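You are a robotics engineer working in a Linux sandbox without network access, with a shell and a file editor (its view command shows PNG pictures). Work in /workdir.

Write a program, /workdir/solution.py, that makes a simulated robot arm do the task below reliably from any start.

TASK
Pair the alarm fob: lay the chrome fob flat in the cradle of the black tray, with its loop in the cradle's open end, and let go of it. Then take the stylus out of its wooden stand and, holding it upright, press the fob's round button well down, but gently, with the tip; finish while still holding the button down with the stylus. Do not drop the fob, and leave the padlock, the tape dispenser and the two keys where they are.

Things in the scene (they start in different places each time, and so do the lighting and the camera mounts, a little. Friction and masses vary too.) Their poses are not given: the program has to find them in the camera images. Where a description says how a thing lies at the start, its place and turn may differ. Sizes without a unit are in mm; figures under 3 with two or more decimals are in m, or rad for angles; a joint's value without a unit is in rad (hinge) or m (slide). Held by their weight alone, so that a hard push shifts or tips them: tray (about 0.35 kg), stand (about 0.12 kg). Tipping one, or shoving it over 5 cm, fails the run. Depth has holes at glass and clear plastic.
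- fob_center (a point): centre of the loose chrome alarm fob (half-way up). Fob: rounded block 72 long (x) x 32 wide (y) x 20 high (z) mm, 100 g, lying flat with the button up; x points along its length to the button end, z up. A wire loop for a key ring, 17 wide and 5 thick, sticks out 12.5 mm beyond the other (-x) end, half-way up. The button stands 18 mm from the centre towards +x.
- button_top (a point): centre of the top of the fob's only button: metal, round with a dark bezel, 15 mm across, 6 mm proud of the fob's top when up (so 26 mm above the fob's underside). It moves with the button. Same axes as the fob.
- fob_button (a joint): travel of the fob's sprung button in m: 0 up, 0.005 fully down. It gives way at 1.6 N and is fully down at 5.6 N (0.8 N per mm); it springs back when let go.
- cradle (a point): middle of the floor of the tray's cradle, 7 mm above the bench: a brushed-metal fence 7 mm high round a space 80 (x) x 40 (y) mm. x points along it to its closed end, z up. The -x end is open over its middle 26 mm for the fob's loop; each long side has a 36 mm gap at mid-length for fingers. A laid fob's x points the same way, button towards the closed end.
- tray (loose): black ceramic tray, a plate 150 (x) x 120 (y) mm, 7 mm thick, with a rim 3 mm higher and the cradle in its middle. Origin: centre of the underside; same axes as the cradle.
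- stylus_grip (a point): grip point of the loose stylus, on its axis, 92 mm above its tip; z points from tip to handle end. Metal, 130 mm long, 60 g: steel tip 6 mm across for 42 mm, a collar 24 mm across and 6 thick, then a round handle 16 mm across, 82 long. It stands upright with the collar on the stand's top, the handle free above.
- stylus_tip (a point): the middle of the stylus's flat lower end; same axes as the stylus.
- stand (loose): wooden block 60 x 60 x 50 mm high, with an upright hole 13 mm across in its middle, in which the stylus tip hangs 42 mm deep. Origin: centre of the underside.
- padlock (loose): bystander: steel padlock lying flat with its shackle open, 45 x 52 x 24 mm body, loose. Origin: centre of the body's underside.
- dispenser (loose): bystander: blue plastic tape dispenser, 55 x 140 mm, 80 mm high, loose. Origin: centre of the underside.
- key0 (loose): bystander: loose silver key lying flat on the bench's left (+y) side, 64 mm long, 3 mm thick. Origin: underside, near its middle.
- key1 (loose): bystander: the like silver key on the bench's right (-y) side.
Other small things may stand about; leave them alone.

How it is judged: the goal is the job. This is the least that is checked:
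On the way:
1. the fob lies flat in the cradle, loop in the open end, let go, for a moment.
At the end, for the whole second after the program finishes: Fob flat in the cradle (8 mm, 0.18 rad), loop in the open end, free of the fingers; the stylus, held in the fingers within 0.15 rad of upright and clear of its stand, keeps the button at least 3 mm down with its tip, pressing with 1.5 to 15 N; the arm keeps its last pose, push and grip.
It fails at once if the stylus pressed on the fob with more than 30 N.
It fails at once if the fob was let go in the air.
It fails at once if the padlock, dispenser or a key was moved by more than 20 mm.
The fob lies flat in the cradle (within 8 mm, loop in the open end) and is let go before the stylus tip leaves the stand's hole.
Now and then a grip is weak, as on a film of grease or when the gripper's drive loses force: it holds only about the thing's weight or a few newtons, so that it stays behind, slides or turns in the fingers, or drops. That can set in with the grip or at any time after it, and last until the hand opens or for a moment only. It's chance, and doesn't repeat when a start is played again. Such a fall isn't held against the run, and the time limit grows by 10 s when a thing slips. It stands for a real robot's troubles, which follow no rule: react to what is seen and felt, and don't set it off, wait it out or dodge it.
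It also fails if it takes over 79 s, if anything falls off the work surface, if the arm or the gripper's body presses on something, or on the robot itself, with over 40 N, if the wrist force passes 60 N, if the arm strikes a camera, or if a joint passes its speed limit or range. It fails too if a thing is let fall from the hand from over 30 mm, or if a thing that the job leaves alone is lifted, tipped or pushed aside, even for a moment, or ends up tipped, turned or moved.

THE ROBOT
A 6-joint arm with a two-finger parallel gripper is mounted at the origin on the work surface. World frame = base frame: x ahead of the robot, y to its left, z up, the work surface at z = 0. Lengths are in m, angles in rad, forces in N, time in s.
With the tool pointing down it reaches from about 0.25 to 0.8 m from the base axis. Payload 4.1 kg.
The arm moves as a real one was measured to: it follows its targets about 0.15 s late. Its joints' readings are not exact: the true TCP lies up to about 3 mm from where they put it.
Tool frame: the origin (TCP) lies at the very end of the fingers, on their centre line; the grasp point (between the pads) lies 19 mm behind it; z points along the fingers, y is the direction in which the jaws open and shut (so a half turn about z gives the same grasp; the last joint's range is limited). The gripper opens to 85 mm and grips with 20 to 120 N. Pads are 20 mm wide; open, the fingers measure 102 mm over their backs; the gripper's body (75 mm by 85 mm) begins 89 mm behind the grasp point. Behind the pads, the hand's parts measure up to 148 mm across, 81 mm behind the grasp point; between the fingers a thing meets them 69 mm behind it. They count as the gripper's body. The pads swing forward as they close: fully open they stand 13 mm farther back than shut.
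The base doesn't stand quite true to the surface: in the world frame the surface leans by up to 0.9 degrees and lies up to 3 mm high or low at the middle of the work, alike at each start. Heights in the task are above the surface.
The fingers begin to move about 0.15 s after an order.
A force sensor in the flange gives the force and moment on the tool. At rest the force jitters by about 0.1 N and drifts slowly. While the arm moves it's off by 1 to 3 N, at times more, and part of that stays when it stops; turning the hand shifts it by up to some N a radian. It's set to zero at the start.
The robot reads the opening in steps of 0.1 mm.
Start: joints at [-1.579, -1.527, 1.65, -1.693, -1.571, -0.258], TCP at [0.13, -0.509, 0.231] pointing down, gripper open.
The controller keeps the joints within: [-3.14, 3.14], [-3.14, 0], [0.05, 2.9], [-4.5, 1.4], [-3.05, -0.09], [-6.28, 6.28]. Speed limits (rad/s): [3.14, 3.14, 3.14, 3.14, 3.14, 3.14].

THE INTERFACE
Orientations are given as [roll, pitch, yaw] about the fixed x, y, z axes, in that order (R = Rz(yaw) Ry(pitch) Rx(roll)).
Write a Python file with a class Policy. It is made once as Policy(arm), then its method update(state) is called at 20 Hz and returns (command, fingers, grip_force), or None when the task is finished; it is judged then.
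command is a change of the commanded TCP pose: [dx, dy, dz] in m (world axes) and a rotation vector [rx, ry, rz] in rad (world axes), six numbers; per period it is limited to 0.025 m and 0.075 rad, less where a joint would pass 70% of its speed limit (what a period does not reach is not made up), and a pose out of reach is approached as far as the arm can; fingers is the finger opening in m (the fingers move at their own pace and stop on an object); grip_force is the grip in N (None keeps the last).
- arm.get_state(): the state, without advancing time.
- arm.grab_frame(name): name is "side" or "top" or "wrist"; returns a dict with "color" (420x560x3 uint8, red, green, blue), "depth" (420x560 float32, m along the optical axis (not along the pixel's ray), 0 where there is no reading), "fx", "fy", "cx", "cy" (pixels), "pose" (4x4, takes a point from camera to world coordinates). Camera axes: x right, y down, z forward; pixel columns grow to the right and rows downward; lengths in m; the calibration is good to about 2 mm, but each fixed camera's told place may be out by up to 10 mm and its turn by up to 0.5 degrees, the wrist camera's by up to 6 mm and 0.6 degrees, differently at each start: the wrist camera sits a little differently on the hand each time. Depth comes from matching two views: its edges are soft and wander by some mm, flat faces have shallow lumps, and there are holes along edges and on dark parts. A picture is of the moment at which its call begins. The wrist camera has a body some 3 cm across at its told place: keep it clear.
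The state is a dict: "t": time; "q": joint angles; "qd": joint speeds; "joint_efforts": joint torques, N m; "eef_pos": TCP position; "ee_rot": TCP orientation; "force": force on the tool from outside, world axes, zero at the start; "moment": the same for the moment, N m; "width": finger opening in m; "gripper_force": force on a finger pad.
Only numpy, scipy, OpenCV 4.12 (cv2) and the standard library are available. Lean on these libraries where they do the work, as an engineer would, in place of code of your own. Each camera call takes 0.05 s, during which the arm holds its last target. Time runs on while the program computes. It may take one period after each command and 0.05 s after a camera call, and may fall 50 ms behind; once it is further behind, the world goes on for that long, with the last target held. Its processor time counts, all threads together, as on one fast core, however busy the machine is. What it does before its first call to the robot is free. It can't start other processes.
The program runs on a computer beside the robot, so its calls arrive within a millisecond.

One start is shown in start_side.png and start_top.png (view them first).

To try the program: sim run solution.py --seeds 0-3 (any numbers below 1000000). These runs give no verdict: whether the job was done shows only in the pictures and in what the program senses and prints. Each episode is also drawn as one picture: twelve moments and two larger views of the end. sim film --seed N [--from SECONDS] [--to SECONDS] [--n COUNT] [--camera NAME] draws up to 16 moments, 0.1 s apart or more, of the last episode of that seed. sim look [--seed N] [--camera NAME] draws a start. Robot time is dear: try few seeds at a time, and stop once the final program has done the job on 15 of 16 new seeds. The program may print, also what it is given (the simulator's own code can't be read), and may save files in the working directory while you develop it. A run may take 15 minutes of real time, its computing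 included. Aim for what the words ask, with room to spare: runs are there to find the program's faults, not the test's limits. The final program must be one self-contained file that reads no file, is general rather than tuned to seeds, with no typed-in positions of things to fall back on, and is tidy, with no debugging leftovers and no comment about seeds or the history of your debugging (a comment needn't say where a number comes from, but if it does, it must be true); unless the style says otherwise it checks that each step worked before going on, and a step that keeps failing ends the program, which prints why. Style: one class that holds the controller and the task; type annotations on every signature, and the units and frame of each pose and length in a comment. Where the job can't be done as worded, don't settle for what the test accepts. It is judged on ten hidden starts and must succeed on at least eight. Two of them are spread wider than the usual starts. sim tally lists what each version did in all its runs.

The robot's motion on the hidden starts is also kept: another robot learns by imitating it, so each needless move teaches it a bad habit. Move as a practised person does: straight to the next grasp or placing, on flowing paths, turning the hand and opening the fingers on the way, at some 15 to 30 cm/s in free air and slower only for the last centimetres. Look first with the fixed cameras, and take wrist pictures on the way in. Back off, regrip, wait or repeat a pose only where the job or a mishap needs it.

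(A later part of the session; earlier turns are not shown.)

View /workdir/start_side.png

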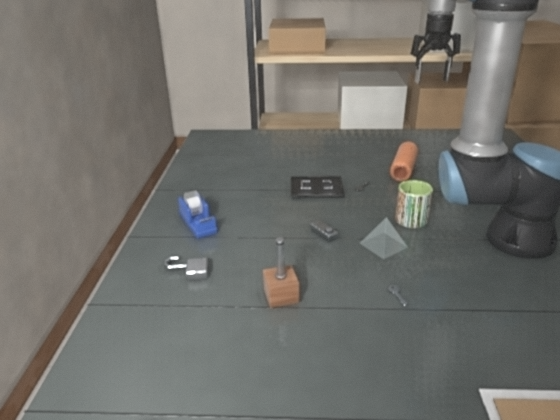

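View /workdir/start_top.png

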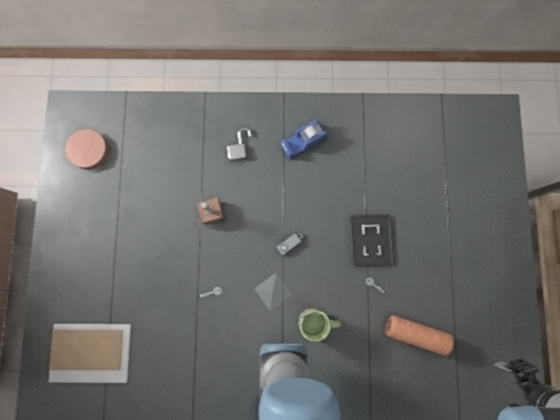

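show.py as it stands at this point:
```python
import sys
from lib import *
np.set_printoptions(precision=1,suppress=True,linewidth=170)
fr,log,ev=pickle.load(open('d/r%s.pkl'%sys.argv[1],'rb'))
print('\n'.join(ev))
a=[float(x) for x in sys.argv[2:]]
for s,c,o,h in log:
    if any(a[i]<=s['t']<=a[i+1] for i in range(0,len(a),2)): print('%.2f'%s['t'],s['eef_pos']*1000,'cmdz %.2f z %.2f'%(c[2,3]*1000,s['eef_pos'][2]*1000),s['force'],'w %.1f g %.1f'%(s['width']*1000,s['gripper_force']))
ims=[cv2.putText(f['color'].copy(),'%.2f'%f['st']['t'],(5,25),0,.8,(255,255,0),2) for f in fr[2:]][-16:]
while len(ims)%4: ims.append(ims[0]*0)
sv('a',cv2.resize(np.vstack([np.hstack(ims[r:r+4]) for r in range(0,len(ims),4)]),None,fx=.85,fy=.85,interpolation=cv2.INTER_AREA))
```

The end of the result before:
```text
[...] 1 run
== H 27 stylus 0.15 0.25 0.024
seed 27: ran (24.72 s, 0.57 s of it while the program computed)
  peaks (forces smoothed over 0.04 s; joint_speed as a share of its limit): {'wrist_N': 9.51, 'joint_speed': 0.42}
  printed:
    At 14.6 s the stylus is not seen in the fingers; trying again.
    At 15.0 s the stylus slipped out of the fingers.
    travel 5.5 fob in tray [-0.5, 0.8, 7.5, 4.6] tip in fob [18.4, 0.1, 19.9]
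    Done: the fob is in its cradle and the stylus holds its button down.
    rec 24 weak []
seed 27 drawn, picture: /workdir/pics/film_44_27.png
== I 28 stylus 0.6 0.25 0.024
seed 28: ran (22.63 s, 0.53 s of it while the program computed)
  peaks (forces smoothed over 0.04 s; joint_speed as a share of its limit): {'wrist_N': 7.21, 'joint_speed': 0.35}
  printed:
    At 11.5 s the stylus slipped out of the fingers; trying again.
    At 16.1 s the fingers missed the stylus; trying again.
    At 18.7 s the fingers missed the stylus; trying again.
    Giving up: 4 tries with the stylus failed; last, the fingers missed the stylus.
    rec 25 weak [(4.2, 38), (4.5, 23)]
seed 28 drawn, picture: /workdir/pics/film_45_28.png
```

```bash
cd /workdir; python3 show.py 21 5.2 6.6|cut -c1-110; cp pics/a.png pics/b.png;  python3 show.py 23 3.7 4.3 |head -60|cut -c1-110; python3 show.py 25 15.5 16.3|cut -c1-110; grep -c . /dev/null; python3 show.py 22 13 28 | awk 'NR%12==0'|cut -c1-110; python3 show.py 25 >/dev/null
```

View /workdir/pics/b.png

View /workdir/pics/a.png

```text
0.00 search False tray 0.46 [527.0, -249.5, -0.6, -25.7]
0.00 search False stand 0.66 [483.5, 332.0, -3.3, -0.0]
0.00 search False fob 0.48 [525.0, -72.0, -1.6, -90.0]
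2.64 fob 0.58 [533.8, -86.0, 1.7, -92.3]
2.99 fob 0.68 [533.9, -86.8, 1.7, -92.3]
4.89 fob 0.45 [530.8, -155.0, 44.3, -57.5]
4.89 cradle 0.54 [535.9, -262.0, 3.8, -23.4]
5.24 fob 0.49 [534.7, -214.3, 46.1, -33.1]
5.24 cradle 0.78 [535.8, -262.0, 3.4, -23.4]
5.49 fob 0.16 [520.8, -269.1, 34.6, -24.1]
6.34 search True fob 0.41 [558.2, -186.0, 2.6, -19.3]
6.34 fob 0.42 [558.2, -186.0, 2.6, -21.6]
6.34 fob 0.30 [559.3, -192.0, 13.6, -19.3]
6.34 search False fob 0.38 [563.3, -175.2, -1.5, -25.7]
7.05 fob 0.31 [559.5, -185.0, 2.6, -29.1]
7.05 fob 0.24 [548.1, -180.0, 14.5, 156.6]
7.56 fob 0.37 [563.9, -180.6, 2.3, -21.1]
7.56 fob 0.32 [566.7, -182.2, 13.9, -22.3]
8.46 search True fob 0.36 [558.2, -191.0, 2.7, -23.6]
8.46 fob 0.38 [557.5, -190.7, 2.7, -23.6]
8.46 fob 0.34 [560.9, -192.8, 14.2, -22.4]
8.46 search False fob 0.26 [763.5, 115.4, -5.7, -15.0]
10.14 search True fob 0.38 [559.7, -190.9, 2.9, -19.3]
10.14 fob 0.40 [558.5, -192.1, 2.9, -22.7]
10.14 fob 0.34 [559.2, -191.8, 14.3, -22.7]
10.14 search False fob 0.26 [245.0, -50.0, 2.1, 139.3]
12.03 search True fob 0.27 [560.5, -181.5, 3.0, 180.0]
12.03 fob 0.27 [559.8, -182.2, 3.0, 177.7]
12.03 fob 0.25 [560.5, -192.4, 15.1, 162.9]
12.03 search False fob 0.35 [566.3, -175.8, -1.5, -25.7]
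5.24 [ 535.1 -215.3   52.6] cmdz 45.69 z 52.61 [-0.7  1.2  0.5] w 35.6 g 0.0
5.34 [ 536.2 -239.9   50. ] cmdz 35.66 z 50.00 [ 0.4 -3.1 -0. ] w 40.0 g 0.0
5.39 [ 536.2 -247.9   48.3] cmdz 31.77 z 48.31 [ 0.4 -2.7  0.2] w 40.0 g 0.0
5.44 [ 536.4 -253.7   45.5] cmdz 27.08 z 45.46 [ 0.3 -1.7  0.8] w 40.0 g 0.0
5.49 [ 536.4 -257.6   40.9] cmdz 48.86 z 40.86 [-0.  -1.3 -0.2] w 34.1 g 0.0
5.59 [ 537.5 -262.7   34.7] cmdz 48.86 z 34.72 [ 1.5 -2.5  2.1] w 19.1 g 0.0
5.64 [ 536.  -261.8   34.1] cmdz 48.86 z 34.12 [-0.6 -1.  -3.6] w 11.5 g 0.0
5.69 [ 536.1 -262.1   39.1] cmdz 48.86 z 39.13 [ 0.7 -1.2  0.4] w 4.1 g 0.0
5.74 [ 536.5 -262.6   43.6] cmdz 48.86 z 43.62 [ 0.8 -2.2  1.4] w 0.1 g 0.0
5.79 [ 536.6 -262.7   46.2] cmdz 48.86 z 46.22 [ 0.4 -1.5  0.1] w 0.0 g 0.0
5.84 [ 536.5 -262.7   47.5] cmdz 48.86 z 47.54 [ 0.1 -1.3 -0.3] w 0.0 g 0.0
5.89 [ 536.4 -262.7   48.2] cmdz 48.86 z 48.22 [ 0.3 -1.  -0.4] w 0.0 g 0.0
5.94 [ 536.4 -262.6   48.5] cmdz 56.53 z 48.53 [ 0.1 -1.7 -0.1] w 0.0 g 0.0
5.99 [ 536.4 -262.6   48.7] cmdz 56.53 z 48.74 [ 0.2 -2.1 -1. ] w 0.0 g 0.0
6.04 [ 536.2 -262.5   50. ] cmdz 56.53 z 50.03 [ 0.2 -1.5 -1. ] w 0.0 g 0.0
6.09 [ 536.3 -262.6   52.5] cmdz 56.53 z 52.54 [ 0.2 -1.7  0.3] w 0.0 g 0.0
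6.14 [ 536.4 -262.7   54.4] cmdz 56.53 z 54.43 [-0.1 -2.5 -0. ] w 5.9 g 0.0
6.19 [ 536.4 -262.7   55.5] cmdz 56.53 z 55.48 [ 0.1 -1.9 -0.3] w 13.4 g 0.0
6.24 [ 536.4 -262.7   56. ] cmdz 56.53 z 56.01 [-0.1 -1.8  0.1] w 21.0 g 0.0
6.29 [ 536.4 -262.6   56.3] cmdz 56.53 z 56.27 [ 0.3 -2.1 -0.4] w 28.4 g 0.0
6.34 [ 536.4 -262.6   56.4] cmdz 57.24 z 56.40 [ 0.  -2.  -0.4] w 35.9 g 0.0
0.00 search False tray 0.44 [522.7, 317.4, -10.7, -19.3]
0.00 search False stand 0.75 [445.9, -191.9, -7.1, 70.7]
0.00 search False fob 0.49 [452.1, -66.1, -7.8, -120.0]
2.40 fob 0.58 [464.9, -69.7, 1.8, -123.4]
2.75 fob 0.67 [463.8, -69.9, 1.6, -123.4]
5.00 search True fob 0.65 [463.4, -70.2, 1.7, -124.3]
5.00 fob 0.69 [463.8, -69.6, 1.7, -124.3]
5.00 cradle 0.00 [488.2, 301.2, -2.2, -27.3]
5.39 fob 0.69 [463.2, -69.1, 1.7, -123.1]
5.89 fob 0.70 [462.8, -69.7, 1.5, -123.1]
8.49 fob 0.46 [506.8, 217.4, 40.1, -40.7]
8.49 cradle 0.40 [531.2, 315.1, -2.1, -19.3]
8.74 fob 0.49 [519.4, 274.4, 39.8, -25.2]
8.74 cradle 0.46 [531.4, 315.8, -2.2, -19.3]
8.99 fob 0.47 [530.5, 312.3, 26.7, -19.6]
8.99 cradle 0.56 [532.1, 315.5, -2.2, -19.3]
9.69 fob 0.49 [532.1, 315.6, 17.1, -19.3]
14.34 search True fob 0.70 [461.8, -68.9, 1.7, -19.3]
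14.34 fob 0.76 [462.3, -69.9, 1.7, -19.3]
14.34 cradle 0.00 [497.6, 299.3, -1.5, -27.3]
14.62 fob 0.75 [462.3, -70.0, 1.7, -19.3]
14.82 fob 0.75 [462.3, -70.2, 1.5, -19.3]
17.48 fob 0.45 [514.9, 217.3, 46.4, -19.3]
17.48 cradle 0.62 [531.2, 315.1, -2.2, -19.3]
17.68 fob 0.46 [523.0, 264.4, 45.2, -19.3]
17.68 cradle 0.54 [531.4, 315.8, -2.2, -19.3]
17.93 fob 0.48 [531.3, 309.1, 31.3, -19.3]
17.93 cradle 0.53 [531.9, 314.8, -2.2, -19.3]
19.18 fob 0.71 [531.5, 315.8, 4.6, -19.3]
21.03 stylus 0.48 [457.9, -198.1, 3.0, 70.7]
21.33 stylus 0.61 [459.1, -198.5, 2.9, 70.7]
22.83 outline 1.29 tool xz -1.2 73.6 pitch -0.005
23.08 outline 1.42 tool xz -1.5 73.2 pitch -0.005
24.83 fob 0.57 [531.8, 317.0, 4.8, -19.3]
24.83 outline 1.05 tool xz -1.9 73.2 pitch -0.010
25.08 fob 0.48 [532.1, 317.3, 4.9, -19.3]
25.08 outline 1.07 tool xz -0.4 74.0 pitch 0.005
25.38 outline 1.36 tool xz -1.5 73.6 pitch -0.005
28.08 outline 1.13 tool xz -1.5 73.2 pitch -0.005
31.23 outline 1.09 tool xz -2.4 73.6 pitch -0.015
31.23 empty stand 0.73 [459.3, -196.5, 3.0, 70.7]
34.23 stylus 0.57 [459.8, -196.6, 3.0, 70.7]
34.63 stylus 0.58 [459.1, -196.3, 3.0, 70.7]
36.13 outline 0.82 tool xz 0.5 73.6 pitch -0.006
36.38 outline 1.44 tool xz 0.2 73.2 pitch -0.006
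38.13 fob 0.54 [531.8, 316.6, 4.9, -19.3]
38.13 outline 0.99 tool xz 0.2 73.6 pitch -0.006
38.38 fob 0.48 [532.1, 317.3, 4.9, -19.3]
38.38 outline 1.01 tool xz 1.1 73.6 pitch -0.001
38.68 outline 1.50 tool xz 0.8 73.6 pitch -0.001
40.68 outline 1.49 tool xz 0.5 73.6 pitch -0.001
3.70 [463.9 -69.8   5.4] cmdz 5.40 z 5.42 [-0.1  0.3  0. ] w 37.1 g 0.0
3.75 [464.  -69.9   5.5] cmdz 5.40 z 5.52 [-7.9  3.2 23.9] w 30.0 g 31.4
3.80 [464.2 -69.9   5.7] cmdz 6.81 z 5.74 [-0.4  0.6  7.1] w 29.7 g 36.4
3.85 [464.2 -69.9   5.8] cmdz 9.40 z 5.76 [-0.3  0.4  5.9] w 29.7 g 36.3
3.90 [464.  -69.9   5.9] cmdz 14.42 z 5.87 [-0.4  0.3 -1.4] w 29.7 g 35.7
3.95 [463.8 -69.8   6.6] cmdz 21.33 z 6.58 [ 0.2 -0.  -1.7] w 29.7 g 35.6
4.00 [463.7 -69.7   8.5] cmdz 28.34 z 8.54 [ 0.4 -0.  -1.8] w 31.7 g 4.7
4.05 [463.7 -69.7  12.1] cmdz 33.22 z 12.14 [ 0.5  0.7 -1.5] w 31.7 g 4.1
4.10 [463.8 -69.6  17.1] cmdz 36.91 z 17.14 [-0.4 -0.3 -1.3] w 31.7 g 3.5
0.00 search False tray 0.47 [457.1, -170.5, 6.7, 25.7]
0.00 search False stand 0.67 [553.2, 256.1, 2.9, 15.0]
0.00 search False fob 0.53 [551.1, -48.1, 5.0, 105.0]
2.80 fob 0.62 [555.4, -61.5, 2.8, 105.0]
3.10 fob 0.71 [556.1, -60.7, 2.9, 105.0]
5.10 fob 0.45 [516.3, -103.9, 47.6, 64.8]
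5.10 cradle 0.65 [458.6, -180.0, 5.9, 25.7]
5.55 fob 0.44 [481.4, -152.9, 50.5, 33.1]
5.55 cradle 0.61 [457.6, -179.7, 5.2, 25.7]
5.80 fob 0.45 [460.9, -177.1, 37.4, 26.1]
5.80 cradle 0.46 [456.9, -180.0, 4.7, 25.7]
7.10 fob 0.71 [457.8, -179.6, 11.2, 25.7]
8.75 stylus 0.34 [556.5, 246.6, 0.5, 15.0]
9.10 stylus 0.61 [557.5, 247.7, 0.8, 15.0]
10.60 outline 0.97 tool xz 1.0 74.9 pitch 0.026
10.85 outline 1.27 tool xz -1.2 74.5 pitch 0.006
12.30 stylus 0.04 [568.3, 238.1, 0.1, 15.0]
12.30 search True fallen stylus 0.82 [516.9, 111.1, 2.6, 66.4]
12.30 fallen stylus 0.87 [516.0, 110.8, 2.7, 67.5]
12.30 outline 1.30 tool xz -42.7 167.9 pitch 1.555
14.97 fallen stylus 0.76 [520.3, 112.6, 1.4, 67.5]
14.97 outline 1.62 tool xz 10.4 113.3 pitch 0.848
15.22 fallen stylus 0.85 [520.2, 112.7, 1.2, 67.5]
15.22 outline 1.80 tool xz 35.8 84.8 pitch 0.833
16.88 stylus 0.08 [550.8, 232.9, 0.0, 15.0]
16.88 search True fallen stylus 0.87 [520.7, 111.7, 1.0, 66.4]
16.88 fallen stylus 0.93 [520.3, 111.0, 1.0, 67.6]
16.88 outline 1.79 tool xz 55.9 63.2 pitch 0.821
17.60 fallen stylus 0.82 [520.4, 111.4, 1.3, 67.6]
17.60 outline 1.66 tool xz 16.9 102.0 pitch 0.816
17.85 fallen stylus 0.88 [519.9, 110.4, 1.1, 67.6]
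17.85 outline 1.85 tool xz 34.9 83.1 pitch 0.823
19.50 stylus 0.07 [546.7, 232.1, 0.0, 15.0]
19.50 search True fallen stylus 0.86 [520.0, 110.0, 1.0, 66.4]
19.50 fallen stylus 0.93 [520.6, 109.7, 1.0, 68.7]
19.50 outline 1.79 tool xz 56.7 63.9 pitch 0.821
20.23 fallen stylus 0.84 [520.3, 111.1, 1.3, 67.6]
20.23 outline 1.71 tool xz 17.5 102.1 pitch 0.821
20.48 fallen stylus 0.87 [519.6, 109.7, 1.2, 67.6]
20.48 outline 1.70 tool xz 35.5 83.9 pitch 0.821
15.53 [512.4  94.3  19. ] cmdz 11.80 z 19.01 [-1.8  0.1  0.4] w 36.0 g 0.0
15.57 [512.4  94.2  16.5] cmdz 11.08 z 16.48 [-2.5 -0.6  0.8] w 36.0 g 0.0
15.62 [512.4  94.2  14.5] cmdz 10.67 z 14.54 [-1.6 -0.7  1. ] w 36.0 g 0.0
15.68 [512.4  94.1  13.2] cmdz 10.67 z 13.17 [-2.2 -0.   0.8] w 36.0 g 0.0
15.72 [512.4  94.1  12.2] cmdz 10.67 z 12.17 [-2.1 -0.8 -0.1] w 36.0 g 0.0
15.78 [512.4  94.   11.5] cmdz 10.67 z 11.47 [-2.1 -0.3 -0.1] w 36.0 g 0.0
15.82 [512.5  94.   11.1] cmdz 10.67 z 11.08 [-1.7 -0.5 -0.1] w 36.0 g 0.0
15.88 [512.5  94.   10.9] cmdz 10.67 z 10.88 [-1.5 -0.2 -0.2] w 30.0 g 0.0
15.93 [512.5  94.   10.8] cmdz 10.67 z 10.78 [-1.7 -0.4 -0.3] w 22.5 g 0.0
15.97 [512.5  94.   10.7] cmdz 10.67 z 10.72 [-1.8 -0.7  1.5] w 15.1 g 5.4
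16.02 [512.6  94.   10.9] cmdz 10.67 z 10.86 [-2.3 -0.9  4.7] w 8.9 g 71.6
16.07 [512.7  94.   10.9] cmdz 18.91 z 10.91 [-2.3 -0.6  3.6] w 8.9 g 72.0
16.12 [512.7  94.   11. ] cmdz 18.91 z 10.97 [-1.6 -0.5  1.8] w 8.9 g 72.0
16.18 [512.4  94.   12.2] cmdz 18.91 z 12.20 [-2.  -0.5 -1.5] w 8.9 g 72.0
16.23 [512.4  94.   14.7] cmdz 18.91 z 14.70 [-2.  -0.3 -0.4] w 8.9 g 72.0
16.27 [512.5  94.   16.6] cmdz 18.91 z 16.60 [-1.7  0.  -0.3] w 14.9 g 9.7
0
6.47 fob 0.70 [617.9, -312.0, 10.3, 17.3]
13.07 [ 634.6 -306.1  120.8] cmdz 112.89 z 120.80 [-0.8  1.1  0.3] w 15.9 g 2.5
13.67 [ 634.6 -306.4  108.9] cmdz 107.04 z 108.92 [-0.4  0.8  0.2] w 15.9 g 2.5
14.27 [ 634.7 -306.5  104.4] cmdz 103.36 z 104.38 [-1.   1.9  4.9] w 15.9 g 3.0
14.87 [ 634.9 -306.5  103.2] cmdz 102.16 z 103.22 [-0.4  1.9  6.5] w 15.9 g 3.2
15.47 [ 634.9 -306.5  102.1] cmdz 100.96 z 102.06 [-0.4  1.9  6.7] w 15.9 g 3.3
16.07 [ 634.9 -306.5  100.9] cmdz 99.76 z 100.87 [-0.4  2.3  6.8] w 15.9 g 3.3
16.67 [ 634.9 -306.5   99.7] cmdz 98.56 z 99.68 [-0.6  1.9  6.8] w 15.9 g 3.4
17.27 [ 634.9 -306.5   98.5] cmdz 97.36 z 98.47 [-0.3  1.6  6.9] w 15.9 g 3.4
17.87 [ 634.9 -306.5   97.3] cmdz 96.16 z 97.28 [-0.4  1.8  7.1] w 15.9 g 3.4
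18.47 [ 634.9 -306.5   96.1] cmdz 94.96 z 96.07 [-0.4  1.7  6.9] w 15.9 g 3.4
19.07 [ 634.9 -306.5   94.9] cmdz 93.76 z 94.86 [-0.2  1.6  7.3] w 15.9 g 3.4
19.67 [ 634.9 -306.5   93.8] cmdz 92.66 z 93.77 [-0.1  1.6  7.1] w 15.9 g 3.4
20.27 [ 634.9 -306.5   92.6] cmdz 91.46 z 92.56 [0.1 1.9 6.8] w 15.9 g 3.4
20.87 [ 634.9 -306.5   91.4] cmdz 90.26 z 91.37 [-0.1  1.3  7. ] w 15.9 g 3.3
21.47 [ 634.9 -306.5   90.3] cmdz 89.16 z 90.29 [0.  1.5 6.8] w 15.9 g 3.3
22.07 [ 634.9 -306.5   89.1] cmdz 87.96 z 89.08 [-0.1  1.7  6.5] w 15.9 g 3.3
22.67 [ 634.9 -306.5   87.9] cmdz 86.76 z 87.87 [-0.1  1.5  7.2] w 15.9 g 3.3
23.27 [ 634.9 -306.5   86.7] cmdz 85.56 z 86.66 [-0.2  1.8  6.7] w 15.9 g 3.3
23.87 [ 634.9 -306.5   85.6] cmdz 84.46 z 85.56 [-0.3  1.8  6.9] w 15.9 g 3.3
24.47 [ 634.9 -306.5   84.5] cmdz 83.36 z 84.47 [-0.4  1.6  7.1] w 15.9 g 3.3
25.07 [ 634.9 -306.5   83.3] cmdz 82.16 z 83.26 [-0.   1.6  6.8] w 15.9 g 3.3
25.67 [ 634.9 -306.5   82.1] cmdz 80.96 z 82.07 [-0.1  1.5  6.8] w 15.9 g 3.3
26.27 [ 634.9 -306.5   80.9] cmdz 79.76 z 80.87 [0.2 1.5 6.7] w 15.9 g 3.3
26.87 [ 634.9 -306.5   79.7] cmdz 78.66 z 79.66 [-0.3  1.7  7.4] w 15.9 g 3.6
```

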